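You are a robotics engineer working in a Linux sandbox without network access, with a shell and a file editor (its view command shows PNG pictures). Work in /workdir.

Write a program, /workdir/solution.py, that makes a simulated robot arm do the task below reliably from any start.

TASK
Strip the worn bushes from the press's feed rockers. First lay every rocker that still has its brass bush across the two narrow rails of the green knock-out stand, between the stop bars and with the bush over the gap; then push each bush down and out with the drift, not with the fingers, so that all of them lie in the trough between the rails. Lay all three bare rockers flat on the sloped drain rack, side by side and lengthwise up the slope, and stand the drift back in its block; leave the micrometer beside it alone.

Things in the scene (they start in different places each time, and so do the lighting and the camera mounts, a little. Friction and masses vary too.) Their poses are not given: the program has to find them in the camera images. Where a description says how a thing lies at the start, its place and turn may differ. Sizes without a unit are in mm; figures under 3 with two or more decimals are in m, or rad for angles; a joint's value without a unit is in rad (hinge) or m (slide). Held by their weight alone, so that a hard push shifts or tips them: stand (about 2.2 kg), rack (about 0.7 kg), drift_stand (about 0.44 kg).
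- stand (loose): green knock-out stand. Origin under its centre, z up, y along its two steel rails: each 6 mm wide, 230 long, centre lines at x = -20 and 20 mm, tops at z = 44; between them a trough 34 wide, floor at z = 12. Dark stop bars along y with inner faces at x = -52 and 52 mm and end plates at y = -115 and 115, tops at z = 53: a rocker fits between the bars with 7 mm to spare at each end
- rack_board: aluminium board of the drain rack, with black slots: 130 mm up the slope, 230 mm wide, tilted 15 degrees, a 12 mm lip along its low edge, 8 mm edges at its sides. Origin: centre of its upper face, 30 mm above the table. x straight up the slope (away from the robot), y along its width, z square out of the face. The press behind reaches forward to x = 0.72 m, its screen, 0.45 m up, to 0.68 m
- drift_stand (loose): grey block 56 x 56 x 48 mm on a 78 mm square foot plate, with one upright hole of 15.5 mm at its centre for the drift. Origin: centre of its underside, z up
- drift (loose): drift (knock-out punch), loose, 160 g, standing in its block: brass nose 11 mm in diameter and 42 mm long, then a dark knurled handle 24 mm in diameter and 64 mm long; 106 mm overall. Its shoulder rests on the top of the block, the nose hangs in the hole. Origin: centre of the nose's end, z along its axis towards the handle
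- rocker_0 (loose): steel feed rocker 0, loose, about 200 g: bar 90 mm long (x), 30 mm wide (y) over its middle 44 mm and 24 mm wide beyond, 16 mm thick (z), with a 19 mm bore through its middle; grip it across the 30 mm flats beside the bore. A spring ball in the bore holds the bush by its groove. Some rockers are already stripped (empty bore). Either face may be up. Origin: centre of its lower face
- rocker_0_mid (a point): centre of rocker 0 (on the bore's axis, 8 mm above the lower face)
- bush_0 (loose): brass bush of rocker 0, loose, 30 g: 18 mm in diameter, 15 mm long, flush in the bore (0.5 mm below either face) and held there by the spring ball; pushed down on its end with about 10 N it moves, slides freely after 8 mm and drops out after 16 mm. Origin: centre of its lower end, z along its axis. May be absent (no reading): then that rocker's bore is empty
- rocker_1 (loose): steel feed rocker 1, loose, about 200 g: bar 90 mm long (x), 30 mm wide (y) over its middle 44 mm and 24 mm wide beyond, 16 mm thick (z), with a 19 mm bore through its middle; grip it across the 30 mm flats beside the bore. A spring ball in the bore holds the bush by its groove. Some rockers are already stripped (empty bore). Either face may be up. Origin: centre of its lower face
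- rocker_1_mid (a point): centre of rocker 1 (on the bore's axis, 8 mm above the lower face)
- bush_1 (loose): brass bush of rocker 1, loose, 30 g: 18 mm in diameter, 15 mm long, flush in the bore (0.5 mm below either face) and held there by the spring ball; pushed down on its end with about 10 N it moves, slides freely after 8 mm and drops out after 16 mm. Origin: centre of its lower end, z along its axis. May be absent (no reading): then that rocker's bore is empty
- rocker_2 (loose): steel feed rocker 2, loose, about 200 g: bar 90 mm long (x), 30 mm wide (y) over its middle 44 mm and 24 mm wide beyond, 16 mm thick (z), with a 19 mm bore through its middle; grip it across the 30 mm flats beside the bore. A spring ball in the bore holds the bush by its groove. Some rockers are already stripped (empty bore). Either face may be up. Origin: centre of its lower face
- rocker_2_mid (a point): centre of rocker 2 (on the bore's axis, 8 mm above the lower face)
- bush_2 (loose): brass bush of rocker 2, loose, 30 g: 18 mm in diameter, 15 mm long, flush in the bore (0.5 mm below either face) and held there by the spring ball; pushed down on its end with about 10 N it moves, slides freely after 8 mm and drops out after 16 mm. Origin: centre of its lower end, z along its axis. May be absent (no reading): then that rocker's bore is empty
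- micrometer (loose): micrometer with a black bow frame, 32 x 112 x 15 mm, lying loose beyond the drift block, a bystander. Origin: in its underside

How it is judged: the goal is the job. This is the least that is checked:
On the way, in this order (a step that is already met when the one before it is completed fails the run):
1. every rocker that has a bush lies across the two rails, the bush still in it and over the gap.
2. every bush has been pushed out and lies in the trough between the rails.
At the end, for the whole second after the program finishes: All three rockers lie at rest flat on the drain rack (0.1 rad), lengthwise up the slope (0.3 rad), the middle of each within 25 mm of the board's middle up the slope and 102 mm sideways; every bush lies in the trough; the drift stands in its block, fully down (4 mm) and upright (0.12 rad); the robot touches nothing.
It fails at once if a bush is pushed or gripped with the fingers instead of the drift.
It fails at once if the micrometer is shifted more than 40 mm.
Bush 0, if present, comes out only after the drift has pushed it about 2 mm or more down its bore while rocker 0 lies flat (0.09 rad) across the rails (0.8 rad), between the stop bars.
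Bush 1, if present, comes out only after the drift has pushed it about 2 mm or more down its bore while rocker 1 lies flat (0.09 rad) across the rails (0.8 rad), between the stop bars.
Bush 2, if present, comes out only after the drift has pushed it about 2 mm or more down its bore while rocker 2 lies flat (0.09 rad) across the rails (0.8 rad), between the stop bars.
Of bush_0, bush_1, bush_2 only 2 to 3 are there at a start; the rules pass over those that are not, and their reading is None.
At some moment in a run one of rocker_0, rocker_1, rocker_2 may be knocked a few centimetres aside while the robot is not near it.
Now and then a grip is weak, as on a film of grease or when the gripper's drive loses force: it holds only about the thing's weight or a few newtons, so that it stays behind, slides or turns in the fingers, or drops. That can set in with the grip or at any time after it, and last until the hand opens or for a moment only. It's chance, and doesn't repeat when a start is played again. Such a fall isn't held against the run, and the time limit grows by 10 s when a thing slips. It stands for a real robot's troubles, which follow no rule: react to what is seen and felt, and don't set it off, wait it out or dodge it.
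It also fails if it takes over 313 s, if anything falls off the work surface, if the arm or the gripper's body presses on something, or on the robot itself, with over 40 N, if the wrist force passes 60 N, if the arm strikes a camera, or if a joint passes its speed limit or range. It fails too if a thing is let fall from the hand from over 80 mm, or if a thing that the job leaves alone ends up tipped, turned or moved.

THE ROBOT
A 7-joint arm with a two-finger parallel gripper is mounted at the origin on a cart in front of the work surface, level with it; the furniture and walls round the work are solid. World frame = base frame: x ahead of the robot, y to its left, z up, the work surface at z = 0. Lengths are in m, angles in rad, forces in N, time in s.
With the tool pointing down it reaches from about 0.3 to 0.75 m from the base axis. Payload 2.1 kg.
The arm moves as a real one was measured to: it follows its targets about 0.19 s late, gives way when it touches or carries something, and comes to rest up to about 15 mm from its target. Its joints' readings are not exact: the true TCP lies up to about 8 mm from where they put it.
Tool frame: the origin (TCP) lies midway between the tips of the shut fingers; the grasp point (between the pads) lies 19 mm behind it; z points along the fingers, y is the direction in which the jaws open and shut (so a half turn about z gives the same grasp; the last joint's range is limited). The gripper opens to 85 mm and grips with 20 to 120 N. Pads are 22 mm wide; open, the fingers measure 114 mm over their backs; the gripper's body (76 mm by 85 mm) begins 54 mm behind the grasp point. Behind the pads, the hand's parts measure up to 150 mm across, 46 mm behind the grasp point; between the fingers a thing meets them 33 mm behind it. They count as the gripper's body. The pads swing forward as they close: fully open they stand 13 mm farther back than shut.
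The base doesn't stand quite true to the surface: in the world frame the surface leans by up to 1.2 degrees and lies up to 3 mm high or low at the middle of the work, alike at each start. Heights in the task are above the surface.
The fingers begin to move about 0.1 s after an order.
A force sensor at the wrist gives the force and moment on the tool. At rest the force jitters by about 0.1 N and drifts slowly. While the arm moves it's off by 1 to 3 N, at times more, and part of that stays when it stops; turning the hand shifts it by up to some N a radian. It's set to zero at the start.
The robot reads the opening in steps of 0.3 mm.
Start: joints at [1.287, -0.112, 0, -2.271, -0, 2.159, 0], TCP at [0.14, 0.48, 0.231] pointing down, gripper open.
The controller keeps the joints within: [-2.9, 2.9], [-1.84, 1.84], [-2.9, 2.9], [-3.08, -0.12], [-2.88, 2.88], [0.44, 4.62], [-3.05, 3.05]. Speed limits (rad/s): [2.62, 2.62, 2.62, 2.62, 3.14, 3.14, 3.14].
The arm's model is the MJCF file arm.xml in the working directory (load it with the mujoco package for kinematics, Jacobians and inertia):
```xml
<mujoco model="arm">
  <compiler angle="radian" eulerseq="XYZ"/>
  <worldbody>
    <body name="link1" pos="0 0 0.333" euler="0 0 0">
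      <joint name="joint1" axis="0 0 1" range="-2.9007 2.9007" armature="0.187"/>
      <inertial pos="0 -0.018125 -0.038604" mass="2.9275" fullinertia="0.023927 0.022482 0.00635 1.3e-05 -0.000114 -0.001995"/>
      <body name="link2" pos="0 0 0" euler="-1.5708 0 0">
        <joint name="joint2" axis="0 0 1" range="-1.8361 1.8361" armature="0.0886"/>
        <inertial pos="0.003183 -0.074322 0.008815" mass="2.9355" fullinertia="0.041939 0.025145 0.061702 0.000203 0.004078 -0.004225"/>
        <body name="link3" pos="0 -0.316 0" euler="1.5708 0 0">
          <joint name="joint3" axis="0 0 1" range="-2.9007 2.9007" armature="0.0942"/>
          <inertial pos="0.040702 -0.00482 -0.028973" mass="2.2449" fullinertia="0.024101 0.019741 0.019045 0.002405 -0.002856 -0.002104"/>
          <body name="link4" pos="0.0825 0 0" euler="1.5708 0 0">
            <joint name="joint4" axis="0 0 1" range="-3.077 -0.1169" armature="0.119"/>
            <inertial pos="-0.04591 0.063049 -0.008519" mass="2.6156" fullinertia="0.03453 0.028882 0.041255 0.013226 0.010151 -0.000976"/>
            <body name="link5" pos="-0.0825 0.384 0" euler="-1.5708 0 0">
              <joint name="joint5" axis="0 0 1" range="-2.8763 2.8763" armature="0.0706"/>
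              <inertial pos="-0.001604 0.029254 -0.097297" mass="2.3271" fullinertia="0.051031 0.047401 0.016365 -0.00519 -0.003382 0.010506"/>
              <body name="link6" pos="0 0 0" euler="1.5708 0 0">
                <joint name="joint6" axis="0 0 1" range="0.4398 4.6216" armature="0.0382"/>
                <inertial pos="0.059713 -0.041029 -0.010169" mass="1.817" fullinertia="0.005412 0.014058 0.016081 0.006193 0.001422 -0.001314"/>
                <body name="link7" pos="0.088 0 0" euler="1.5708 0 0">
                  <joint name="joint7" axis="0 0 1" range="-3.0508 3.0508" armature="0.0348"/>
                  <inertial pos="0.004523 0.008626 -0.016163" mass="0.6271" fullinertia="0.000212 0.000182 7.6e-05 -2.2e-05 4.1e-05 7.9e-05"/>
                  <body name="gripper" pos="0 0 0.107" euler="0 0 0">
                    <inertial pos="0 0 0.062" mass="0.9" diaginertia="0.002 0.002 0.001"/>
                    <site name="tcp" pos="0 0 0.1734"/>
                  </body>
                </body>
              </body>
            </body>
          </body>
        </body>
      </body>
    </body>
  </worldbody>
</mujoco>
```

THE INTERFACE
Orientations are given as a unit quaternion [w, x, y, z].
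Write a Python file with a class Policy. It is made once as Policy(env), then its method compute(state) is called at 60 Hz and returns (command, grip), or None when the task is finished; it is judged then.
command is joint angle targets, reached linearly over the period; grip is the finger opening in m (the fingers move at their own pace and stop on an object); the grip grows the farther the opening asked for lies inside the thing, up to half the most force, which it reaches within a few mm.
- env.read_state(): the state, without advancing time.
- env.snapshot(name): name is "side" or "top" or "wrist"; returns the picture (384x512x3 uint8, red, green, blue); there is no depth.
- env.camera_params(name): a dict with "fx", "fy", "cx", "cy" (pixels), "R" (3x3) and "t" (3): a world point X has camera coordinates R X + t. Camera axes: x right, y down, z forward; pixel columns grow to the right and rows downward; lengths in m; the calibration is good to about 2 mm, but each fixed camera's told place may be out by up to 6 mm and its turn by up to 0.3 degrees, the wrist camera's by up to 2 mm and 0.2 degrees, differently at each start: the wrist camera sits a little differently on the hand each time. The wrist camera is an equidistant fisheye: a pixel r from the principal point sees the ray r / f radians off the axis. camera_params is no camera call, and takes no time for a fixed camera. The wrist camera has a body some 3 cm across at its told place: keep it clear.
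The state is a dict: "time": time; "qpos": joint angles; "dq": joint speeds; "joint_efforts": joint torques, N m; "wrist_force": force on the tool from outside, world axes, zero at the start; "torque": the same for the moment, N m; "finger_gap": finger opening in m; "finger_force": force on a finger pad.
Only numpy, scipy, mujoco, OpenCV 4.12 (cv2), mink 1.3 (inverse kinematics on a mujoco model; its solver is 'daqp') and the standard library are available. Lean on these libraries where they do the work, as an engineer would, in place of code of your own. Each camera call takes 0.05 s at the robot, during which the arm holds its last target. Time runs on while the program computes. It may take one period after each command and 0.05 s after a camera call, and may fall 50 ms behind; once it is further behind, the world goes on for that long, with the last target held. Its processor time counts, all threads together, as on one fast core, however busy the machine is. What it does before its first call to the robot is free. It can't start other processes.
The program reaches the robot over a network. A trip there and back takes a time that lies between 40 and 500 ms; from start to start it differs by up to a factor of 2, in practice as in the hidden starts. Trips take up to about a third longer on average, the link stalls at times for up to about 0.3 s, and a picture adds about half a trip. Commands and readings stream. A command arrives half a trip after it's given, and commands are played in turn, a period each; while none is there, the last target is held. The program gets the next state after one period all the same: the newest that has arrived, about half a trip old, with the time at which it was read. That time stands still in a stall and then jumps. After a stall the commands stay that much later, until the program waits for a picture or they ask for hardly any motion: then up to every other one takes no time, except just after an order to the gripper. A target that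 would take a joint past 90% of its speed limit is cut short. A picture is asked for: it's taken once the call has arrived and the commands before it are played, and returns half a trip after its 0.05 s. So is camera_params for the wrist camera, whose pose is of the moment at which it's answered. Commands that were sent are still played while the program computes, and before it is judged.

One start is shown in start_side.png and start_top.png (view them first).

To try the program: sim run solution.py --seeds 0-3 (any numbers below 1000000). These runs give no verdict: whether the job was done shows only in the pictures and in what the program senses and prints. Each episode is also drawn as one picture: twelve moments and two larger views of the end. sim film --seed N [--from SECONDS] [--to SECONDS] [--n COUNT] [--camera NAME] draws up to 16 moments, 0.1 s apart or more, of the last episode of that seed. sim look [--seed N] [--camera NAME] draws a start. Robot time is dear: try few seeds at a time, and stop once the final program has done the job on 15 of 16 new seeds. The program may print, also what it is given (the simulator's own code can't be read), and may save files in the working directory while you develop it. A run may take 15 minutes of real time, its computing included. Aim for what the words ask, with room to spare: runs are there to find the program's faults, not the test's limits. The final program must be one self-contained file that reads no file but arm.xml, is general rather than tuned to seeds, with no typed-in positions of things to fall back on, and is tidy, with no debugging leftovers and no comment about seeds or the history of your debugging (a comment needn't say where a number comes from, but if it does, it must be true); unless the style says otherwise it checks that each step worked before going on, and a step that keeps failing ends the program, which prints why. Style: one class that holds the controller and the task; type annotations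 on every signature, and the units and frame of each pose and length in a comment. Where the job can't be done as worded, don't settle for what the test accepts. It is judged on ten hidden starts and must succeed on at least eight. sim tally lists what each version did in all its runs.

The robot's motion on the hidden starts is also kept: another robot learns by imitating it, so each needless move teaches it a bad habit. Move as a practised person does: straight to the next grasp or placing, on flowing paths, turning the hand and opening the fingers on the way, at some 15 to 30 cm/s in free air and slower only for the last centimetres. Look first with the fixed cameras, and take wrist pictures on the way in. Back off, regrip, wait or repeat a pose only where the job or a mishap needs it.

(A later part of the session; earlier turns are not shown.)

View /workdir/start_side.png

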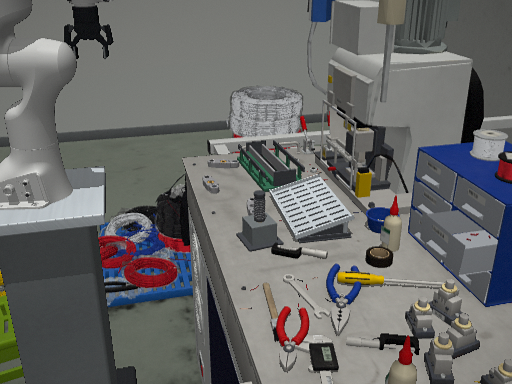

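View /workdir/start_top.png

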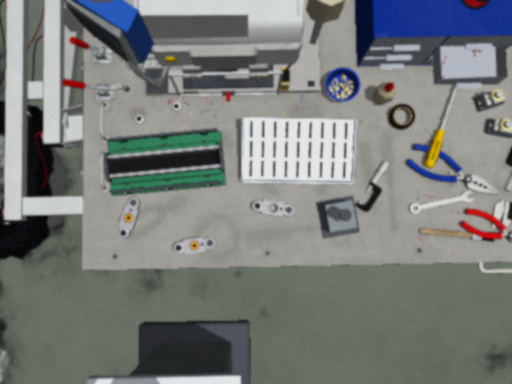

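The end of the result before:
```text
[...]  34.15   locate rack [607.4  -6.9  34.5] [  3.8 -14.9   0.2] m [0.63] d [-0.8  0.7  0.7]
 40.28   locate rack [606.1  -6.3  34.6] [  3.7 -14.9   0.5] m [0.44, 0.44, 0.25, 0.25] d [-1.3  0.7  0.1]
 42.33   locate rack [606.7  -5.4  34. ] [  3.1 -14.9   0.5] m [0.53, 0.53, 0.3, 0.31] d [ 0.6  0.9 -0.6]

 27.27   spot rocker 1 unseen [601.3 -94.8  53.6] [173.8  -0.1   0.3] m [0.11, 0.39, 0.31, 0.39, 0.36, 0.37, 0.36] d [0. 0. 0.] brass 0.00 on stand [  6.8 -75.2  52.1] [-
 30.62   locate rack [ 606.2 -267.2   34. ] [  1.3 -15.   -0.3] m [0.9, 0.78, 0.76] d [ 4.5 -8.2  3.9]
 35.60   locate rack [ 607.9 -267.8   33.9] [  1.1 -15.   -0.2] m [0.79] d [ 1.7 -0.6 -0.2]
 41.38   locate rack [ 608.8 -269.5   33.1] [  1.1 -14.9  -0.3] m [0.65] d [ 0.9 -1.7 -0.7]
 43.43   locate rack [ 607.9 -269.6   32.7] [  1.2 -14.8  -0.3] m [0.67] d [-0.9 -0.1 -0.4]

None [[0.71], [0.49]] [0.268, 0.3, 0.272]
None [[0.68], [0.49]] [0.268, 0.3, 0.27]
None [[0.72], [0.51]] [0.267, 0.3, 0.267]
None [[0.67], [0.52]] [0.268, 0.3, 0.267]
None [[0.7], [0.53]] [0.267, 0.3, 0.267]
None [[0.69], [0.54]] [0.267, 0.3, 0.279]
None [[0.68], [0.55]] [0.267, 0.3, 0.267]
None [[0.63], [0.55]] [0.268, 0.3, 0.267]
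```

```bash
cd /workdir; export OMP_NUM_THREADS=1; for f in old/b/*.txt old/a/*.txt; do echo $f $(grep -a -m1 "locate stand" $f | sed 's/.* d //') $(grep -a -m1 "locate rack" $f | sed 's/.* m //') $(grep -a -m1 "locate block" $f | sed 's/.* m //'); done; PYTHONPATH=dev python - <<'E'
from ed import *
rep("0.011 if fixture is self.rack and fixture.seen else 0.035)  # the slots repeat sideways","0.011 if fixture is self.rack else 0.035)  # the rack's slots repeat sideways")
save()
E
cat > dev/inj2.py <<'E'
class Policy(Logged):
    """forces one press-and-slide on the table, the stand and the rack"""
    def plan_grasp(s,k,h):
        s.did=getattr(s,'did',set()); f=s.support(k.pose); key=f.name if f else 'table'
        if h and k is not s.drift and key not in s.did: s.did.add(key); return None
        return super().plan_grasp(k,h)
    def plan_slide(s,k):
        r=super().plan_slide(k); return r/np.linalg.norm(r)*.025
    def inspect(s):
        if 'rack' not in s.did: s.did.add('rack'); yield from s.slide(s.rockers[0])
        return (yield from super().inspect())
E
python dev/mk.py dev/inj2.py; rm -rf data/run*; time sim run dev/run.py --seeds 13,14; grep -a -A5 SLIDE data/run*.txt | grep -av cpu| cut -c1-200
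```

```text
old/b/run0030.txt [ 4.6 -6.8 1.8] 0.90 d [ 4.5 -8.2 3.9] 0.55 d [ 3.5 -11.4 6.4]
old/b/run0269.txt [14.8 -2.3 2. ] 0.85 d [13.2 -1.2 3.8] 0.63 d [11.4 -4.7 5.5]
old/b/run1701.txt [-6. -6. 5.1] 0.72 d [-2.7 18.1 4.1] 0.57 d [-4. -7.3 7.1]
old/b/run8753.txt [ 2.3 -8.7 4. ] 0.51 d [-15.8 -7.4 0.9] 0.62 d [ 2.7 -10.4 6.1]
old/a/run1005.txt [ 3.3 -1.4 4. ] 0.66 d [ 4.3 -5.9 6. ]
old/a/run1327.txt [ 1.7 -2. 2.5] 0.69 d [ 4.2 -7. 5.1]
old/a/run8380.txt [ 2.6 -0.3 4.7]
old/a/run8978.txt [-0.8 -5.6 5.5]
seed 13: ran (70.63 s, 0.73 s of it while the program computed)
  peaks (forces smoothed over 0.04 s; joint_speed as a share of its limit): {'wrist_N': 9.33, 'joint_speed': 0.5}
  printed:
    7.1 s, pick rocker 2: there was no room for the fingers
    43.8 s, pick rocker 3: there was no room for the fingers
    61.6 s, pick rocker 3: there was no room for the fingers
    Done: the bushes are in the trough, the rockers on the rack and the drift in its block.
    log 2386 wall 342
seed 14: ran (70.65 s, 0.85 s of it while the program computed)
  peaks (forces smoothed over 0.04 s; joint_speed as a share of its limit): {'wrist_N': 9.74, 'joint_speed': 0.57}
  printed:
    7.0 s, pick rocker 3: there was no room for the fingers
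    38.5 s, pick rocker 1: there was no room for the fingers
    51.5 s, pick rocker 2: it has moved
    63.6 s, inspect: a rocker is out of place
    Done: the bushes are in the trough, the rockers on the rack and the drift in its block.
    log 2303 wall 328
seed 13 drawn, picture: /workdir/pics/film_24_13.png
seed 14 drawn, picture: /workdir/pics/film_24_14.png
2 run
data/run2303.txt:  3.08 SLIDE [-26.  15.   0.]
data/run2303.txt-  5.59 touch -1.0 F [-1.3 -0.6  6.3] err [ 0.8 -0.2 -1. ]
data/run2303.txt-  7.01 TROUBLE there was no room for the fingers
data/run2303.txt-  8.82 PIC 2 wrist err [-0.4 -0.5  0.2] dq 0.209
data/run2303.txt-  8.82   spot rocker 3  [480.8  -3.5  12.9] [-69.9   0.1  -0. ] m [0.68] d [ 0.3 -1.8 -0.1] brass 1.00
--
data/run2303.txt: 34.64 SLIDE [-0.7 12.  -0.1]
data/run2303.txt- 37.08 touch 0.1 F [-2.6  0.9 14. ] err [-0.9 -1.   0.1]
data/run2303.txt- 38.50 TROUBLE there was no room for the fingers
data/run2303.txt- 38.50   grasp ('[619.9 -76.5  56.6] [ 3.3 -0.2 -0.3]', '[-0.   0.   1.5] [0. 0. 0.]', np.float64(0.038))
data/run2303.txt- 40.33 PIC 11 wrist err [-0.1 -0.5 -0.3] dq 0.355
--
data/run2303.txt: 57.02 SLIDE [ -0.3 -12.    0. ]
data/run2303.txt- 59.86 touch 1.9 F [-4.8  2.1  9.6] err [-1.2  1.2  1.6]
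data/run2303.txt- 63.61 PIC 18 wrist err [-0.5 -0.8 -0.3] dq 0.001
data/run2303.txt- 63.61   locate rack [ 600.8 -284.1   35.3] [ -1.5 -14.9  -0.2] m [0.61] d [-2.2 -1.   1.7]
data/run2303.txt- 63.61   spot rocker 1  [ 579.7 -226.2   37.3] [-17.8 -14.2   3.9] m [0.43, 0.77, 0.72, 0.52, 0.47, 0.39, 0.44] d [-2.8 10.7  1.3] brass 0.00 on rack [-21.2  57.3   7.9] [-15.8   0.2 
data/run2303.txt- 63.61   spot rocker 2  [ 577.4 -354.3   38.1] [178.2  14.8   0.2] m [0.8] d [-10.2   0.4  -0.4] brass 0.00 on rack [-20.1 -70.8   8. ] [-0.3  0.1 -0. ]
--
data/run2386.txt:  3.18 SLIDE [ 6.  10.4  0. ]
data/run2386.txt-  5.68 touch -1.0 F [-6.   0.9 23.9] err [ 1.  -0.2 -1. ]
data/run2386.txt-  7.08 TROUBLE there was no room for the fingers
data/run2386.txt-  9.00 PIC 2 wrist err [-0.  -0.6  0.6] dq 0.221
data/run2386.txt-  9.00   spot rocker 2  [482.4  18.3  13.3] [-43.1   0.1  -0. ] m [0.76] d [0.  2.  0.1] brass 1.00
--
data/run2386.txt: 39.97 SLIDE [ 0.6 12.  -0. ]
data/run2386.txt- 42.38 touch -0.6 F [-1.6 -0.1  7.8] err [-0.1  0.3 -0.6]
data/run2386.txt- 43.77 TROUBLE there was no room for the fingers
data/run2386.txt- 45.51 PIC 13 wrist err [ 0.1  0.5 -0.5] dq 0.310
data/run2386.txt- 45.51   locate stand [594.7 -29.8   3.4] [-2.7  0.2 -0.2] m [0.63] d [-0.7  1.1 -0.2]
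--
data/run2386.txt: 57.23 SLIDE [ -3.3 -29.8   0.1]
data/run2386.txt- 60.23 touch -1.1 F [-2.2  1.4  6.8] err [-0.8 -0.3 -1.3]
data/run2386.txt- 61.65 TROUBLE there was no room for the fingers
data/run2386.txt- 61.65   grasp ('[ 561.9 -267.2   33.4] [ 15.2 -13.6  -5.6]', '[ 0.   0.  -4.5] [0. 0. 0.]', np.float64(0.046))
data/run2386.txt- 63.99 PIC 18 wrist err [-0.2  0.1 -0.2] dq 0.052

real	6m15.569s
user	0m0.067s
sys	0m0.018s
```

```bash
cd /workdir; export OMP_NUM_THREADS=1; mkdir -p old/c; cp data/run* old/c;  awk '$1>33' data/run2303.txt | grep -av "cpu\|in_hand" | cut -c1-210; awk '$1>39' data/run2386.txt | grep -av "cpu\|in_hand" | cut -c1-210
```

```text
 34.64 PIC 10 wrist err [ 0.4 -0.4 -1.5] dq 0.016
 34.64   locate stand [615.8 -28.5   2.5] [ 3.3  0.1 -0.3] m [0.6] d [ 1.2  0.6 -0.2]
 34.64   spot rocker 1  [ 621.3 -101.4   55.2] [ 3.3 -0.2 -0.3] m [0.73] d [1.1 0.9 0. ] brass 0.00 on stand [  1.2 -73.4  52.4] [-0.  -0.3 -0. ]
 34.64   spot rocker 3  [617.  -29.   54.6] [ 3.1  0.2 -0.3] m [0.47, 0.74, 0.45, 0.47, 0.41, 0.43, 0.37] d [ 0.9  0.7 -0.3] brass 0.00 on stand [ 1.1 -0.9 52.1] [-0.2  0.1  0. ]
 34.64 SLIDE [-0.7 12.  -0.1]
 37.08 touch 0.1 F [-2.6  0.9 14. ] err [-0.9 -1.   0.1]
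 38.50 TROUBLE there was no room for the fingers
 38.50   grasp ('[619.9 -76.5  56.6] [ 3.3 -0.2 -0.3]', '[-0.   0.   1.5] [0. 0. 0.]', np.float64(0.038))
 40.33 PIC 11 wrist err [-0.1 -0.5 -0.3] dq 0.355
 40.33   locate stand [614.8 -28.5   2.1] [ 3.2  0.1 -0.3] m [0.64] d [-1.  -0.1 -0.4]
 40.33   spot rocker 1  [623.1 -76.4  54.6] [ 3.7 -0.1 -0.3] m [0.71] d [ 3.2  0.1 -0.5] brass 0.00 on stand [  5.5 -48.6  52.2] [ 0.5 -0.2 -0. ]
 40.33   spot rocker 3  [616.1 -29.1  54.2] [ 3.2  0.2 -0.3] m [0.44, 0.71, 0.4, 0.44, 0.43, 0.35, 0.31] d [-0.9 -0.1 -0.4] brass 0.00 on stand [ 1.2 -0.9 52.1] [0.  0.1 0. ]
 40.33   grasp ('[623.1 -76.4  56.1] [ 3.7 -0.1 -0.3]', '[0.  0.  1.5] [-0.  0.  0.]', np.float64(0.038))
 41.50 grip rocker 1 True gap 28.4 ff 46 F [-1.8  0.8  5.5] err [0.1 0.5 0.4]
 42.81 PIC 12 wrist err [-1.2 -0.7  0.2] dq 0.010
 42.81   locate rack [ 599.6 -283.1   35.5] [ -1.1 -15.   -0.2] m [0.86, 0.4, 0.44] d [-2.3 -0.8  3. ]
 43.84 touch -0.7 F [-1.6  0.2  1.4] err [ 0.6 -0.3 -0.6]
 45.49 PIC 13 wrist err [ 0.2 -1.1  0.2] dq 0.025
 45.49   locate stand [614.  -26.1   3.3] [ 3.2  0.2 -0.3] m [0.7] d [-0.8  2.4  1.2]
 45.49   spot rocker 3  [615.2 -26.8  55.5] [ 3.1 -0.1 -0.4] m [0.72] d [-0.9  2.3  1.3] brass 0.00 on stand [ 1.  -1.  52.3] [-0.1 -0.2 -0. ]
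 46.53 grip rocker 3 True gap 28.9 ff 40 F [-1.3  0.2  4. ] err [ 0.5 -0.3  0.2]
 48.25 PIC 14 wrist err [-1.8 -0.  -1. ] dq 0.008
 48.25   locate rack [ 601.  -283.4   35.3] [ -1.1 -15.   -0.2] m [0.73] d [ 1.4 -0.4 -0.2]
 48.25   spot rocker 1  [ 580.8 -212.1   37.4] [ -0.9 -14.6  -0.2] m [0.67] d [-6.5 -1.3 -2.6] brass 0.00 on rack [-20.3  70.9   7.8] [0.2 0.3 0. ]
 49.22 touch -0.4 F [-4.1  1.7  5.4] err [-0.7  0.4 -0.6]
 51.50 PIC 15 wrist err [-0.6 -1.4  1.2] dq 0.008
 51.50   spot rocker 2  [398.1 -22.1  13.2] [99.2 -0.  -0. ] m [0.74] d [-23.5  23.2   3.8] brass 0.00
 51.50 TROUBLE it has moved
 52.17 PIC 16 wrist err [-1.1 -0.6  1.3] dq 0.005
 52.17   spot rocker 2  [397.9 -22.1  14. ] [99.1 -0.2 -0. ] m [0.7] d [-0.3  0.   0.8] brass 0.00
 53.43 grip rocker 2 True gap 28.9 ff 38 F [-1.4  0.2  4.5] err [ 1.3 -0.8  1.1]
 55.98 PIC 17 wrist err [-2.5 -1.5  0.1] dq 0.221
 55.98   locate rack [ 602.9 -283.    33.6] [ -1.3 -14.9  -0.2] m [0.61] d [ 1.9  0.4 -1.7]
 55.98   spot rocker 1  [ 583.1 -211.8   35.9] [ -1.  -14.8  -0.3] m [0.73] d [ 2.3  0.3 -1.5] brass 0.00 on rack [-20.1  70.7   8. ] [0.3 0.1 0.1]
 55.98   spot rocker 3  [ 581.4 -282.8   36.2] [ -1.2 -14.7  -0.2] m [0.69] d [-5.9  0.4 -3.8] brass 0.00 on rack [-20.1  -0.3   8. ] [0.  0.2 0. ]
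 56.85 touch 2.1 F [-5.4  3.1  9.5] err [-1.   1.4  1.9]
 57.02 SLIDE [ -0.3 -12.    0. ]
 59.86 touch 1.9 F [-4.8  2.1  9.6] err [-1.2  1.2  1.6]
 63.61 PIC 18 wrist err [-0.5 -0.8 -0.3] dq 0.001
 63.61   locate rack [ 600.8 -284.1   35.3] [ -1.5 -14.9  -0.2] m [0.61] d [-2.2 -1.   1.7]
 63.61   spot rocker 1  [ 579.7 -226.2   37.3] [-17.8 -14.2   3.9] m [0.43, 0.77, 0.72, 0.52, 0.47, 0.39, 0.44] d [-2.8 10.7  1.3] brass 0.00 on rack [-21.2  57.3   7.9] [-15.8   0.2   0. ]
 63.61   spot rocker 2  [ 577.4 -354.3   38.1] [178.2  14.8   0.2] m [0.8] d [-10.2   0.4  -0.4] brass 0.00 on rack [-20.1 -70.8   8. ] [-0.3  0.1 -0. ]
 63.61   spot rocker 3  [ 579.4 -283.6   37.8] [ -1.4 -14.6  -0.3] m [0.77] d [-2.  -0.8  1.6] brass 0.00 on rack [-20.   -0.1   7.8] [ 0.1  0.3 -0. ]
 63.61 TROUBLE a rocker is out of place
 63.61   grasp ('[ 580.9 -226.2   32.9] [-17.8 -14.2   3.9]', '[ 0.  -0.  -4.5] [-0.  0. -0.]', np.float64(0.046))
 64.54 PIC 19 wrist err [-0.7 -0.4 -0.4] dq 0.002
 64.54   locate rack [ 600.3 -284.3   35.5] [ -1.5 -14.9  -0.3] m [0.57] d [-0.5 -0.2  0.2]
 64.54   spot rocker 1  [ 579.2 -226.3   37.5] [-17.7 -14.3   3.9] m [0.69] d [-0.6 -0.2  0.2] brass 0.00 on rack [-21.3  57.4   8. ] [-15.8   0.1  -0. ]
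 64.54   spot rocker 3  [ 578.7 -283.8   38.1] [ -1.7 -14.9  -0.2] m [0.45, 0.69, 0.5, 0.41, 0.43, 0.43, 0.4] d [-0.6 -0.2  0.3] brass 0.00 on rack [-20.2  -0.1   8. ] [-0.2  0.  -0. ]
 64.54   grasp ('[ 580.3 -226.4   33.2] [-17.7 -14.3   3.9]', '[ 0.   0.  -4.5] [-0.  0.  0.]', np.float64(0.046))
 65.72 grip rocker 1 True gap 28.9 ff 39 F [-3.9  0.7  6.4] err [ 0.  -0.3  1. ]
 66.94 PIC 20 wrist err [-1.9  0.3 -1.3] dq 0.016
 66.94   locate rack [ 600.5 -283.8   35.7] [ -1.6 -14.9  -0.2] m [0.57] d [0.2 0.5 0.2]
 66.94   spot rocker 2  [ 576.9 -353.9   38.5] [177.9  14.7   0.1] m [0.81] d [-0.5  0.4  0.3] brass 0.00 on rack [-20.2 -70.7   8. ] [-0.4  0.2 -0. ]
 66.94   spot rocker 3  [ 579.  -283.2   38.2] [ -1.5 -14.6  -0.3] m [0.76] d [0.3 0.6 0.1] brass 0.00 on rack [-20.2  -0.    7.9] [ 0.1  0.3 -0. ]
 68.01 touch -0.9 F [-2.   0.2  1.5] err [ 1.1 -0.4 -0.6]
 69.03 PIC 21 wrist err [-0.2 -0.   0.6] dq 0.016
 69.03   locate rack [ 599.8 -283.8   34.7] [ -1.6 -14.9  -0.2] m [0.6] d [-0.7  0.  -1. ]
 69.03   spot rocker 1  [ 580.6 -212.4   37. ] [ -2.6 -14.7   0. ] m [0.73] d [-8.4 -1.  -3.1] brass 0.00 on rack [-20.   70.7   7.9] [-1.   0.1 -0. ]
 69.03   spot rocker 2  [ 576.3 -354.    37.6] [178.   14.8   0.1] m [0.82] d [-0.6 -0.1 -0.9] brass 0.00 on rack [-20.1 -70.9   8. ] [-0.4  0.1 -0. ]
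 69.03   spot rocker 3  [ 578.5 -283.3   37.3] [ -1.4 -14.8  -0.3] m [0.8] d [-0.5 -0.1 -0.9] brass 0.00 on rack [-20.   -0.1   8. ] [ 0.2  0.1 -0. ]
 69.19 PIC 22 top err [-0.8  0.2  0. ] dq 0.003
 39.97 PIC 12 wrist err [ 0.1 -3.3 -2.9] dq 0.005
 39.97   locate stand [595.4 -31.    3.7] [-2.8  0.2 -0.2] m [0.62] d [ 2.2 -0.9 -1.2]
 39.97   spot rocker 3  [ 593.7 -103.9   56.2] [-3.3  0.1 -0.2] m [0.75] d [ 2.1 -1.  -0.7] brass 0.25 on stand [  1.8 -73.1  52.2] [-0.5 -0.1 -0. ]
 39.97   spot rocker 1  [ 567.1 -205.5   38. ] [174.1  14.8   0.2] m [0.81] d [-8.6  1.5 -1.7] brass 0.00 on rack [-20.9  72.6   8.6] [ 0.3  0.1 -0. ]
 39.97 SLIDE [ 0.6 12.  -0. ]
 42.38 touch -0.6 F [-1.6 -0.1  7.8] err [-0.1  0.3 -0.6]
 43.77 TROUBLE there was no room for the fingers
 45.51 PIC 13 wrist err [ 0.1  0.5 -0.5] dq 0.310
 45.51   locate stand [594.7 -29.8   3.4] [-2.7  0.2 -0.2] m [0.63] d [-0.7  1.1 -0.2]
 45.51   spot rocker 3  [597.9 -78.1  55.8] [-3.3  0.1 -0.3] m [0.74] d [ 3.   0.9 -0.3] brass 0.00 on stand [  5.4 -48.2  52.2] [-0.7 -0.1 -0. ]
 45.51   spot rocker 2  [600.2  41.2  55.2] [-2.8  0.1 -0.2] m [0.8] d [ 1.3 -0.  -1.4] brass 0.00 on stand [ 2.1 71.  52.1] [-0.1 -0.   0.1]
 46.59 grip rocker 3 True gap 28.4 ff 54 F [-0.6  0.6  6. ] err [ 0.1 -0.6  0.5]
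 48.18 PIC 14 wrist err [ 0.1  1.5 -0.8] dq 0.009
 48.18   locate rack [ 583.3 -282.1   35.8] [ -6.4 -15.   -0.1] m [0.75] d [ 1.7 -2.   0.7]
 48.18   spot rocker 1  [ 570.1 -207.1   38.1] [174.1  14.5   0.2] m [0.72] d [ 3.  -1.6  0. ] brass 0.00 on rack [-20.2  73.1   7.9] [0.5 0.5 0. ]
 49.20 touch -0.5 F [-3.3  2.3  6.5] err [-0.3  0.7 -0.6]
 51.42 PIC 15 wrist err [0.2 0.4 0.2] dq 0.010
 51.42   locate stand [592.1 -29.7   4.3] [-2.8  0.1 -0.2] m [0.7] d [-2.5  0.2  0.9]
 51.42   spot rocker 2  [597.8  41.7  56.3] [-3.   0.1 -0.2] m [0.74] d [-2.4  0.5  1.1] brass 0.00 on stand [ 2.  71.4 52.2] [-0.2  0.  -0. ]
 52.48 grip rocker 2 True gap 28.9 ff 43 F [-0.3  0.9  4.7] err [ 0.8 -0.2  0.7]
 54.68 PIC 16 wrist err [-1.3  0.1 -0.4] dq 0.012
 54.68   locate rack [ 584.7 -282.8   35.4] [ -6.5 -14.9  -0.2] m [0.56] d [ 1.4 -0.7 -0.5]
 54.68   spot rocker 1  [ 571.7 -206.    37.6] [176.9  14.4   1. ] m [0.79] d [ 1.6  1.1 -0.5] brass 0.00 on rack [-20.2  74.8   7.9] [3.3 0.4 0. ]
 54.68   spot rocker 3  [ 565.6 -241.7   37.2] [ 15.1 -13.7  -5.5] m [0.44, 0.78, 0.79, 0.48, 0.46, 0.42, 0.4] d [-4.1 38.8 -3.3] brass 0.00 on rack [-22.3  38.6   8. ] [20.9  0.2  0. ]
 55.82 touch 0.4 F [-0.9  1.1  3. ] err [-0.5  0.3  0.2]
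 55.99   grasp ('[ 540.7 -247.9   36.8] [ 15.1 -13.7  -5.5]', '[-25.    0.    5.7] [ 0.  0. -0.]', np.float64(0.038))
 57.23 PIC 17 wrist err [-0.1  0.2 -0.2] dq 0.002
 57.23   locate rack [ 582.6 -283.4   35.7] [ -6.4 -14.9  -0.2] m [0.6] d [-2.  -0.6  0.4]
 57.23   spot rocker 3  [ 563.5 -242.2   37.6] [ 15.2 -13.6  -5.6] m [0.74] d [-2.1 -0.4  0.4] brass 0.00 on rack [-22.3  38.9   8.1] [20.9  0.1 -0. ]
 57.23   spot rocker 1  [ 569.8 -206.4   38.1] [177.   14.7   1. ] m [0.49, 0.74, 0.52, 0.39, 0.47, 0.44, 0.42] d [-1.9 -0.4  0.5] brass 0.00 on rack [-20.   75.1   8. ] [3.2 0.1 0. ]
 57.23   spot rocker 2  [ 553.2 -352.7   38.5] [ -6.6 -14.8  -0.2] m [0.8] d [-9.7  0.1 -1.7] brass 0.00 on rack [-20.1 -72.1   8. ] [-0.3  0.1 -0. ]
 57.23 SLIDE [ -3.3 -29.8   0.1]
 60.23 touch -1.1 F [-2.2  1.4  6.8] err [-0.8 -0.3 -1.3]
 61.65 TROUBLE there was no room for the fingers
 61.65   grasp ('[ 561.9 -267.2   33.4] [ 15.2 -13.6  -5.6]', '[ 0.   0.  -4.5] [0. 0. 0.]', np.float64(0.046))
 63.99 PIC 18 wrist err [-0.2  0.1 -0.2] dq 0.052
 63.99   locate rack [ 583.6 -283.2   35.6] [ -6.8 -14.8  -0.1] m [0.6] d [ 1.   0.2 -0.1]
 63.99   spot rocker 3  [ 561.7 -267.    37.6] [ 15.3 -13.6  -5.6] m [0.71] d [ 1.   0.1 -0.1] brass 0.00 on rack [-22.4  13.6   8.1] [21.4  0.1 -0. ]
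 63.99   spot rocker 1  [ 571.2 -206.    38.1] [176.9  14.8   1.1] m [0.47, 0.71, 0.4, 0.38, 0.42, 0.36, 0.41] d [ 1.4  0.3 -0. ] brass 0.00 on rack [-20.1  75.2   8.1] [ 3.5 -0.   0. ]
 63.99   spot rocker 2  [ 553.8 -352.4   38.5] [ -7.1 -14.9  -0.1] m [0.76] d [ 0.6  0.3 -0.1] brass 0.00 on rack [-20.1 -72.2   8.1] [-0.3 -0.1 -0. ]
 63.99   grasp ('[ 562.8 -267.1   33.3] [ 15.3 -13.6  -5.6]', '[-0.  -0.  -4.5] [-0.  0. -0.]', np.float64(0.046))
 65.44 grip rocker 3 True gap 28.9 ff 37 F [ 0.1  0.2 -0. ] err [-0.2  0.8  1.1]
 66.90 PIC 19 wrist err [-1.2  0.1 -1.2] dq 0.005
 66.90   locate rack [ 584.1 -283.3   35.3] [ -6.7 -14.8  -0.2] m [0.63] d [ 0.5 -0.1 -0.3]
 66.90   spot rocker 1  [ 571.7 -206.1   37.5] [176.7  14.4   1. ] m [0.7] d [ 0.5 -0.1 -0.5] brass 0.00 on rack [-20.1  75.2   7.9] [3.3 0.4 0. ]
 66.90   spot rocker 2  [ 554.3 -352.4   38. ] [ -7.2 -14.5  -0.1] m [0.74] d [ 0.5 -0.1 -0.5] brass 0.00 on rack [-20.1 -72.1   7.9] [-0.4  0.3 -0. ]
 67.90 touch -0.2 F [-0.8  1.1  1.1] err [-0.4  0.3 -0.3]
 68.97 PIC 20 wrist err [-0.2  0.2  0.9] dq 0.012
 68.97   locate rack [ 583.8 -283.1   34.9] [ -6.8 -14.8  -0.2] m [0.66] d [-0.3  0.2 -0.4]
 68.97   spot rocker 1  [ 571.3 -205.9   37.2] [176.7  14.5   1. ] m [0.77] d [-0.4  0.2 -0.3] brass 0.00 on rack [-20.2  75.2   7.9] [3.4 0.3 0. ]
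 68.97   spot rocker 2  [ 554.  -352.3   37.7] [ -7.  -14.7  -0.1] m [0.79] d [-0.4  0.1 -0.3] brass 0.00 on rack [-20.1 -72.2   8. ] [-0.3  0.2 -0. ]
 68.97   spot rocker 3  [ 562.3 -281.2   37.5] [ -5.8 -14.7  -0.4] m [0.72] d [-8.2  0.5 -2.5] brass 0.00 on rack [-20.2  -0.6   8. ] [ 0.9  0.1 -0. ]
 69.14 PIC 21 top err [-0.7  0.5  0.4] dq 0.001
```

```bash
cd /workdir; export OMP_NUM_THREADS=1; PYTHONPATH=dev python - <<'E'
from ed import *
between("        flat = thing is not self.drift and abs(thing.pose[2, 2]) > 0.9","        spine =",'''        flat = thing is not self.drift and abs(thing.pose[2, 2]) > 0.9
        plane = thing.pose if flat else self.pose(thing.pose[:3, 3])
        attitude, spread = np.linalg.inv(plane) @ thing.pose, [0.01, 0.01, 0.01, 0.01, 0.02, 0.05]
        slants = [attitude]
        if thing is self.drift:  # it may lean
            leans = itertools.product(np.arange(-2, 3) * 0.17, repeat=2) if self.tilt(attitude) < 0.2 else [(0, 0)]
            slants, spread[3:5] = [attitude @ self.pose(pitch=pitch, roll=roll) for pitch, roll in leans], (0.1, 0.1)
        elif flat and view.fixture is not None and view.fixture is self.support(thing.pose):
            local = self.lying(thing.pose, self.seat(view.fixture, 0))
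            x, y, z, yaw = self.coordinates(local)[:4]
            if abs(z) < 0.006 and self.tilt(local) < 0.07:
                plane, spread[2] = self.seat(view.fixture, 0) @ self.pose((x, y, 0), yaw), 0.001
''')
rep('''            attitudes = [yaw @ attitude for yaw in self.yaws(-turn, turn, 0.07)]
            fits = [self.fit_thing([view], thing, rough, (0.01, 0.01, depth_spread, 0.01, 0.02, 0.05))''','''            attitudes = [yaw @ slant for yaw in self.yaws(-turn, turn, 0.07) for slant in slants]
            fits = [self.fit_thing([view], thing, rough, spread)''')
rep('''        through = self.height_above(bore, UP) < -0.012
        yield from self.move(above_bore(0.008), NEAR)
        self.touching = False
        if not through:
            return "the bush did not give way"
        rocker.bush = False
        return None
''','''        rocker.bush = self.height_above(bore, UP) > -0.012
        if self.weakens():  # the drift would stay behind in the bore and be dragged over
            yield from self.rest()
            yield from self.release(0.046)
            self.drift.pose = above_bore(-0.033) @ self.in_hand
            return "the grip is weak, so the drift is left in the bore"
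        yield from self.move(above_bore(0.008), NEAR)
        self.touching = False
        return "the bush did not give way" if rocker.bush else None
''')
save()
E
cat > dev/inj3.py <<'E'
class Policy(Logged):
    """0: weak grip reported during the first stroke; 1+: drift toppled on the table before the first punch"""
    def __init__(s,env):
        super().__init__(env)
        for i in range(99):
            try: os.mkdir(f'/workdir/data/slot{i}'); break
            except FileExistsError: pass
        s.sc=i; print('scenario',i); s.did=False; s.fake=False
    def punch(s,k):
        if s.sc>0 and not s.did:
            s.did=True; g=s.aim(s.stand.pose,(-.13,(np.linalg.inv(s.stand.pose)@s.pose((.47,-.17,0)))[1,3],0))@s.pose(roll=.15*(-1)**s.sc)
            yield from s.travel(s.shifted(g,(0,0,.02))); yield from s.touch_down(g,UP,.012); s.opening=.085; yield from s.rest(30); yield from s.move(s.shifted(g,(0,0,.06)),FAST); s.opening=.01; yield from s.rest(60)
        return (yield from super().punch(k))
    def release(s,o):
        s.fake=False; yield from super().release(o)
    def compute(s,st):
        if s.sc==0 and not s.did and s.held is s.drift and s.touching and st['time']>1: s.did=s.fake=True
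        if s.fake: st=dict(st,finger_force=5.)
        if st['time']>110: s.steps=iter(())
        return super().compute(st)
E
python dev/mk.py; python dev/mock.py "(3,)" | tail -1; python dev/mk.py dev/inj3.py; rm -rf data/run* data/slot*; time sim run dev/run.py --seeds 15-17
```

```text
3 time 41.4 max joint speed 1.11 []
seed 15: ran (59.65 s, 0.72 s of it while the program computed)
  peaks (forces smoothed over 0.04 s; joint_speed as a share of its limit): {'wrist_N': 6.13, 'joint_speed': 0.52}
  printed:
    scenario 1
    22.4 s, punch rocker 2: it slipped out
    46.0 s, pick rocker 3: it is not where it was
    Done: the bushes are in the trough, the rockers on the rack and the drift in its block.
    log 1693 wall 557
seed 16: ran (79.83 s, 1.22 s of it while the program computed)
  peaks (forces smoothed over 0.04 s; joint_speed as a share of its limit): {'wrist_N': 5.37, 'joint_speed': 0.66}
  printed:
    scenario 2
    26.7 s, punch rocker 1: it slipped out
    Done: the bushes are in the trough, the rockers on the rack and the drift in its block.
    log 0790 wall 544
seed 17: ran (95.72 s, 7.44 s of it while the program computed)
  peaks (forces smoothed over 0.04 s; joint_speed as a share of its limit): {'wrist_N': 7.33, 'joint_speed': 0.48}
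  printed:
    scenario 0
    10.0 s, lay rocker 2: the grip is weak
    10.2 s, lay rocker 2: it slipped out
    21.8 s, punch rocker 2: the grip is weak, so the drift is left in the bore
    22.6 s, pick drift: it is not where it was
    23.2 s, pick drift: it is not where it was
    35.1 s, pick drift: it is nowhere to be found
    47.0 s, pick drift: it is nowhere to be found
    58.8 s, pick drift: it is nowhere to be found
    70.7 s, pick drift: it is nowhere to be found
    82.0 s, pick drift: it is nowhere to be found
    93.9 s, pick drift: it is nowhere to be found
    Stopped: 'pick drift' keeps failing (it is nowhere to be found).
    log 2044 wall 669
seed 15 drawn, picture: /workdir/pics/film_27_15.png
seed 16 drawn, picture: /workdir/pics/film_27_16.png
seed 17 drawn, picture: /workdir/pics/film_27_17.png
3 run

real	11m48.587s
user	0m0.066s
sys	0m0.033s
```

```bash
cd /workdir; export OMP_NUM_THREADS=1; mkdir -p old/d; cp data/run* old/d;  awk '$1>22&&$1<49' data/run1693.txt | grep -av "cpu" | cut -c1-170;echo; awk '$1>26&&$1<48' data/run0790.txt | grep -av "cpu" | cut -c1-170; echo; awk '$1>19&&$1<36' data/run2044.txt | grep -av "cpu" | cut -c1-170; python -c "
import pickle; print([(i,round(p['st']['time'],1),p['cam']) for i,p in enumerate(pickle.load(open('data/run2044.pkl','rb'))['P'])][:14])"; M=.2 python dev/pics.py 2044 8,9,10,11 1.55
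```

View /workdir/m.png

```text
 22.43 TROUBLE it slipped out
 23.32 PIC 8 wrist err [-0.8 -0.4  0.1] dq 0.004
 23.32   locate block [ 449.7 -449.8    7.6] [89.7  0.2  0.1] m [0.6] d [-0.4 -0.7  0.1]
 24.77 grip drift True gap 22.8 ff 60 F [-0.7  1.8  5.7] err [-0.1  0.6 -0.2]
 27.09 PIC 9 wrist err [-0.   0.6 -0. ] dq 0.014
 27.09   in_hand True [ 0.1 -2.3 15.1] [ 0.  -0.6 -0.1] m 0.62 was [ 0.1  0.  15.2] [ 0. -0.  0.]
 27.09   locate stand [605.6 -23.    3.4] [ 2.8 -0.3 -0.2] m [0.56] d [ 2.6 -1.5 -0.6]
 27.09   spot rocker 1  [603.4  48.2  55. ] [ 2.8  0.  -0.2] m [0.84] d [ 2.7 -1.6 -0.9] brass 1.00 on stand [ 1.5 71.1 51.8] [ 0.1  0.3 -0. ]
 27.09   spot rocker 2  [610.1 -96.   55.7] [ 2.7 -0.2 -0.2] m [0.75] d [ 2.6 -1.3 -0.6] brass 1.00 on stand [  1.2 -73.2  52. ] [-0.  0.  0.]
 27.09   spot rocker 3  [607.  -24.1  55.4] [ 2.6 -0.2 -0.2] m [0.82] d [ 4.3 -2.6 -0.6] brass 1.00 on stand [ 1.6 -1.3 52. ] [-0.1  0.1  0. ]
 29.27 PIC 10 wrist err [ 0.6  0.6 -0.2] dq 0.009
 29.27   in_hand True [ 0.1 -2.5 14.9] [ 0.  -0.6 -0. ] m 0.61 was [ 0.1 -2.3 15.1] [ 0.  -0.6 -0.1]
 29.27   locate stand [603.7 -22.    3.5] [ 2.7 -0.3 -0.2] m [0.56] d [-2.   1.   0.2]
 29.27   spot rocker 1  [601.4  49.3  55.2] [ 2.9 -0.2 -0.2] m [0.82] d [-2.   1.1  0.2] brass 1.00 on stand [ 1.5 71.1 52. ] [0.1 0.1 0. ]
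 29.27   spot rocker 2  [608.1 -95.1  55.9] [ 2.8 -0.3 -0.3] m [0.83] d [-2.   0.9  0.2] brass 0.21 on stand [  1.2 -73.5  52. ] [ 0.1  0.  -0. ]
 29.27   spot rocker 3  [605.  -23.2  55.5] [ 2.7 -0.2 -0.2] m [0.79] d [-2.   0.9  0.1] brass 1.00 on stand [ 1.6 -1.5 52. ] [-0.   0.1  0. ]
 31.29 PIC 11 wrist err [ 0.3 -0.   0.1] dq 0.007
 31.29   in_hand True [ 0.  -2.5 14.9] [ 0.  -0.6 -0. ] m 0.59 was [ 0.1 -2.5 14.9] [ 0.  -0.6 -0. ]
 31.29   locate stand [602.7 -22.    4.9] [ 2.7 -0.3 -0.2] m [0.58] d [-1.   0.   1.3]
 31.29   spot rocker 1  [600.5  49.3  56.5] [ 2.7 -0.1 -0.2] m [0.79] d [-1.   0.   1.3] brass 1.00 on stand [ 1.5 71.1 51.9] [-0.   0.2 -0. ]
 31.29   spot rocker 2  [607.  -95.1  57.1] [ 2.8 -0.3 -0.3] m [0.85] d [-1.1  0.   1.2] brass 0.00 on stand [  1.2 -73.5  51.9] [ 0.1  0.1 -0. ]
 31.29   spot rocker 3  [604.  -23.2  56.7] [ 2.6 -0.1 -0.3] m [0.84] d [-1.1 -0.   1.2] brass 0.25 on stand [ 1.5 -1.5 51.9] [-0.1  0.2 -0. ]
 35.09 PIC 12 wrist err [0.1 1.3 1.1] dq 0.039
 35.09   in_hand True [ 0.  -2.9 14.7] [ 0.  -0.8 -0. ] m 0.67 was [ 0.  -2.5 14.9] [ 0.  -0.6 -0. ]
 35.09   locate block [ 447.4 -452.4    7.3] [89.4  0.2  0.1] m [0.75] d [-2.3 -2.7 -0.2]
 35.87 touch 41.3 F [-0.6  1.8 11.3] err [ 0.   0.6 41.3]
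 37.82 touch -0.2 F [-1.7  1.9 10.7] err [-0.1  0.3 -0.2]
 40.58 PIC 13 wrist err [ 0.3 -0.3 -1.6] dq 0.002
 40.58   locate stand [605.4 -21.7   3.8] [ 2.7 -0.4 -0.3] m [0.52, 0.52, 0.41, 0.34] d [ 2.8  0.2 -1. ]
 40.58   spot rocker 2  [609.6 -94.6  56.4] [ 2.8 -0.4 -0.3] m [0.76] d [ 2.6  0.5 -0.7] brass 0.21 on stand [  1.1 -73.3  52.2] [ 0. -0. -0.]
 40.58   spot rocker 3  [609.1  33.5  55.5] [15.8 -0.1 -0.4] m [0.47, 0.76, 0.82, 0.42, 0.48, 0.36, 0.47] d [ 5.2 56.6 -1.3] brass 0.08 on stand [ 6.7 54.7 51.9] [13.   0
 41.78 grip rocker 2 True gap 28.6 ff 43 F [ 0.  -0.3  2.3] err [0.6 0.  1.2]
 43.09 PIC 14 wrist err [-1.2 -0.2 -0.3] dq 0.075
 43.09   in_hand True [-1.5 -2.7  3.3] [-0.1  0.1  0. ] m 0.59 was [-0.6  0.   3.3] [-0.   0.1  0. ]
 43.09   locate rack [ 601.4 -290.1   35.9] [  4.3 -15.   -0.2] m [0.88, 0.44, 0.44] d [0.5 0.6 0.9]
 44.12 touch -0.2 F [-1.7  0.3  2.3] err [ 0.6  0.2 -0. ]
 44.29   grasp None
 46.00 PIC 15 wrist err [ 0.2 -0.1  0.1] dq 0.003
 46.00   locate stand [601.8 -20.6   4.6] [ 2.7 -0.4 -0.3] m [0.65] d [-3.6  1.2  0.7]
 46.00   spot rocker 3 DOUBT [603.1 -21.7  56.6] [ 2.8 -0.3 -0.3] m [0.78, 0.78, 0.42, 0.38, 0.45, 0.42, 0.54] d [ -6.  -55.2   1.1] brass 0.00 on stand [ 1.5 -1.4 52. ] 
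 46.00   spot rocker 1  [605.6  34.6  56.4] [15.6 -0.1 -0.4] m [0.78] d [  5.2 -14.7  -0.1] brass 0.00 on stand [ 6.7 54.7 52.1] [12.9  0.2 -0. ]
 46.00 TROUBLE it is not where it was
 46.83 PIC 16 wrist err [ 0.8 -0.5 -0.5] dq 0.001
 46.83   locate stand [602.9 -20.3   4.6] [ 2.8 -0.4 -0.3] m [0.63] d [1.  0.3 0. ]
 46.83   spot rocker 1  [606.6  34.8  56.4] [15.8 -0.2 -0.4] m [0.76] d [1.  0.2 0. ] brass 0.00 on stand [ 6.7 54.6 52. ] [13.   0.1 -0. ]
 46.83   spot rocker 3  [604.1 -21.6  56.5] [ 2.8 -0.1 -0.3] m [0.71] d [ 1.   0.2 -0. ] brass 0.12 on stand [ 1.5 -1.6 51.9] [-0.   0.3 -0. ]
 47.87 grip rocker 1 True gap 28.9 ff 39 F [-0.8 -0.3  4.4] err [0.2 0.  0.4]

 26.73 TROUBLE it slipped out
 26.73 FIND drift
 30.18 PIC 8 top err [ 1.6 -1.3  0.1] dq 0.018
 33.62 PIC 9 wrist err [-0.3 -0.5  0. ] dq 0.014
 34.61 PIC 10 wrist err [-0.3 -0.  -0.1] dq 0.007
 34.61   found True [ 467.4 -176.7   14.5] [-125.7   88.4  -23.2] z-axis [-21.5 -97.6   2.5]
 34.61   grasp ('[ 467.9 -174.     6.9] [-102.7   19.8   -0.7]', '[ 7.5 -0.  -2.9] [  0.  -68.8  -0. ]', np.float64(0.046))
 37.04 PIC 11 wrist err [ 0.2 -0.5 -0.1] dq 0.007
 37.04   spot drift  [ 462.5 -179.6   20.3] [-110.6   85.6   -9. ] m [0.56] d [-4.9 -3.   5.8] brass 0.00
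 37.04   grasp ('[ 463.2 -175.9   13.3] [-102.    28.4   -0.8]', '[ 6.7  0.  -4.3] [ -0.  -57.3   0. ]', np.float64(0.046))
 38.51 grip drift True gap 22.3 ff 36 F [-2.3  0.1 13.5] err [-0.1 -1.3  0.9]
 41.55 PIC 12 wrist err [ 0.3  1.  -2. ] dq 0.008
 41.55   in_hand True [-1.5 -1.6  6.7] [ 0.  55.9  0.3] m 0.50 was [-0.7  0.   6.6] [ 0.  57.5  0. ]
 41.55   locate block [ 470.6 -450.     7. ] [79.1  0.3  0. ] m [0.5, 0.5, 0.24, 0.31] d [ 2.3  1.9 -0.3]
 42.92 touch 2.1 F [-0.7  2.3  1.8] err [-0.2  1.4  2.1]
 46.55 PIC 13 wrist err [-0.2  1.1  0.2] dq 0.074
 46.55   locate block [ 468.2 -455.2    6.5] [78.4  0.3  0.1] m [0.5, 0.5, 0.32, 0.15] d [-2.3 -5.2 -0.5]
 47.84 grip drift True gap 22.8 ff 60 F [-1.8  1.5  4.8] err [0.6 0.4 0.5]

 20.29 PIC 7 wrist err [-0.1  0.7  0.2] dq 0.018
 20.29   in_hand True [-0.2 -1.2 13.9] [ 0.  -0.5 -0. ] m 0.70 was [-0.2  0.  14.5] [0. 0. 0.]
 20.29   locate stand [603.8 -24.8   3.4] [-3.3  0.  -0.1] m [0.66] d [ 1.  -1.4 -0.1]
 20.29   spot rocker 1  [610.1  46.3  55.1] [-3.5  0.2 -0.1] m [0.82] d [ 1.2 -1.3 -0.2] brass 1.00 on stand [ 2.2 71.2 51.9] [-0.2  0.1  0. ]
 20.29   spot rocker 2  [601.  -96.9  55.6] [-3.5  0.2 -0.1] m [0.74] d [ 2.3 -1.7 -0. ] brass 1.00 on stand [  1.3 -72.3  52. ] [-0.2  0.1 -0. ]
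 21.83 TROUBLE the grip is weak, so the drift is left in the bore
 22.57 PIC 8 wrist err [ 0.5 -0.1  1.7] dq 0.004
 22.57   locate stand [603.  -23.8   3.5] [-3.2  0.1 -0.2] m [0.63] d [-0.9  1.   0.1]
 22.57   spot drift DOUBT [601.  -96.8 104.6] [-3.3  0.  -0.1] m [0.17] d [0. 0. 0.] brass 0.00
 22.57   spot rocker 2  [592.  -95.6  55.9] [-6.1 -0.2 -0.2] m [0.53, 0.53, 0.49, 0.42, 0.48, 0.38, 0.41] d [-9.   1.3  0.3] brass 0.21 on stand [ -7.  -72.5  52.2] [-2.9
 22.57 TROUBLE it is not where it was
 23.22 PIC 9 wrist err [-0.6  0.1  0.4] dq 0.015
 23.22   locate stand [603.2 -23.9   3.8] [-3.2  0.1 -0.2] m [0.64] d [ 0.2 -0.1  0.3]
 23.22   spot drift LOST [601.  -96.8 104.6] [-3.3  0.  -0.1] m [0.26] d [0. 0. 0.] brass 0.00
 23.22   spot rocker 2  [592.3 -95.7  56.2] [-6.  -0.2 -0.2] m [0.54, 0.54, 0.47, 0.43, 0.47, 0.38, 0.38] d [ 0.2 -0.1  0.4] brass 0.12 on stand [ -6.9 -72.5  52.2] [-2.8
 23.22 TROUBLE it is not where it was
 23.22 FIND drift
 26.48 PIC 10 top err [ 1.6 -1.3  0.1] dq 0.019
 30.04 PIC 11 wrist err [0.1 2.7 1. ] dq 0.031
 30.86 PIC 12 wrist err [-0.3 -0.4 -0.3] dq 0.025
 32.14 PIC 13 wrist err [-0.1 -0.3 -0.3] dq 0.020
 32.98 PIC 14 wrist err [-0.3 -1.2 -0.1] dq 0.007
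 34.24 PIC 15 wrist err [-0.1 -0.7 -0.2] dq 0.005
 35.07 PIC 16 wrist err [-0.3 -0.9 -0.1] dq 0.006
 35.07   found False [601.  -96.8 104.6] [-3.3  0.  -0.1] z-axis [  0.    0.2 100. ]
 35.07 TROUBLE it is nowhere to be found
 35.07 FIND drift
[(0, 0.2, 'top'), (1, 2.9, 'wrist'), (2, 5.8, 'wrist'), (3, 8.4, 'wrist'), (4, 11.0, 'wrist'), (5, 13.7, 'wrist'), (6, 16.9, 'wrist'), (7, 20.3, 'wrist'), (8, 22.6, 'wrist'), (9, 23.2, 'wrist'), (10, 26.5, 'top'), (11, 30.0, 'wrist'), (12, 30.9, 'wrist'), (13, 32.1, 'wrist')]
```

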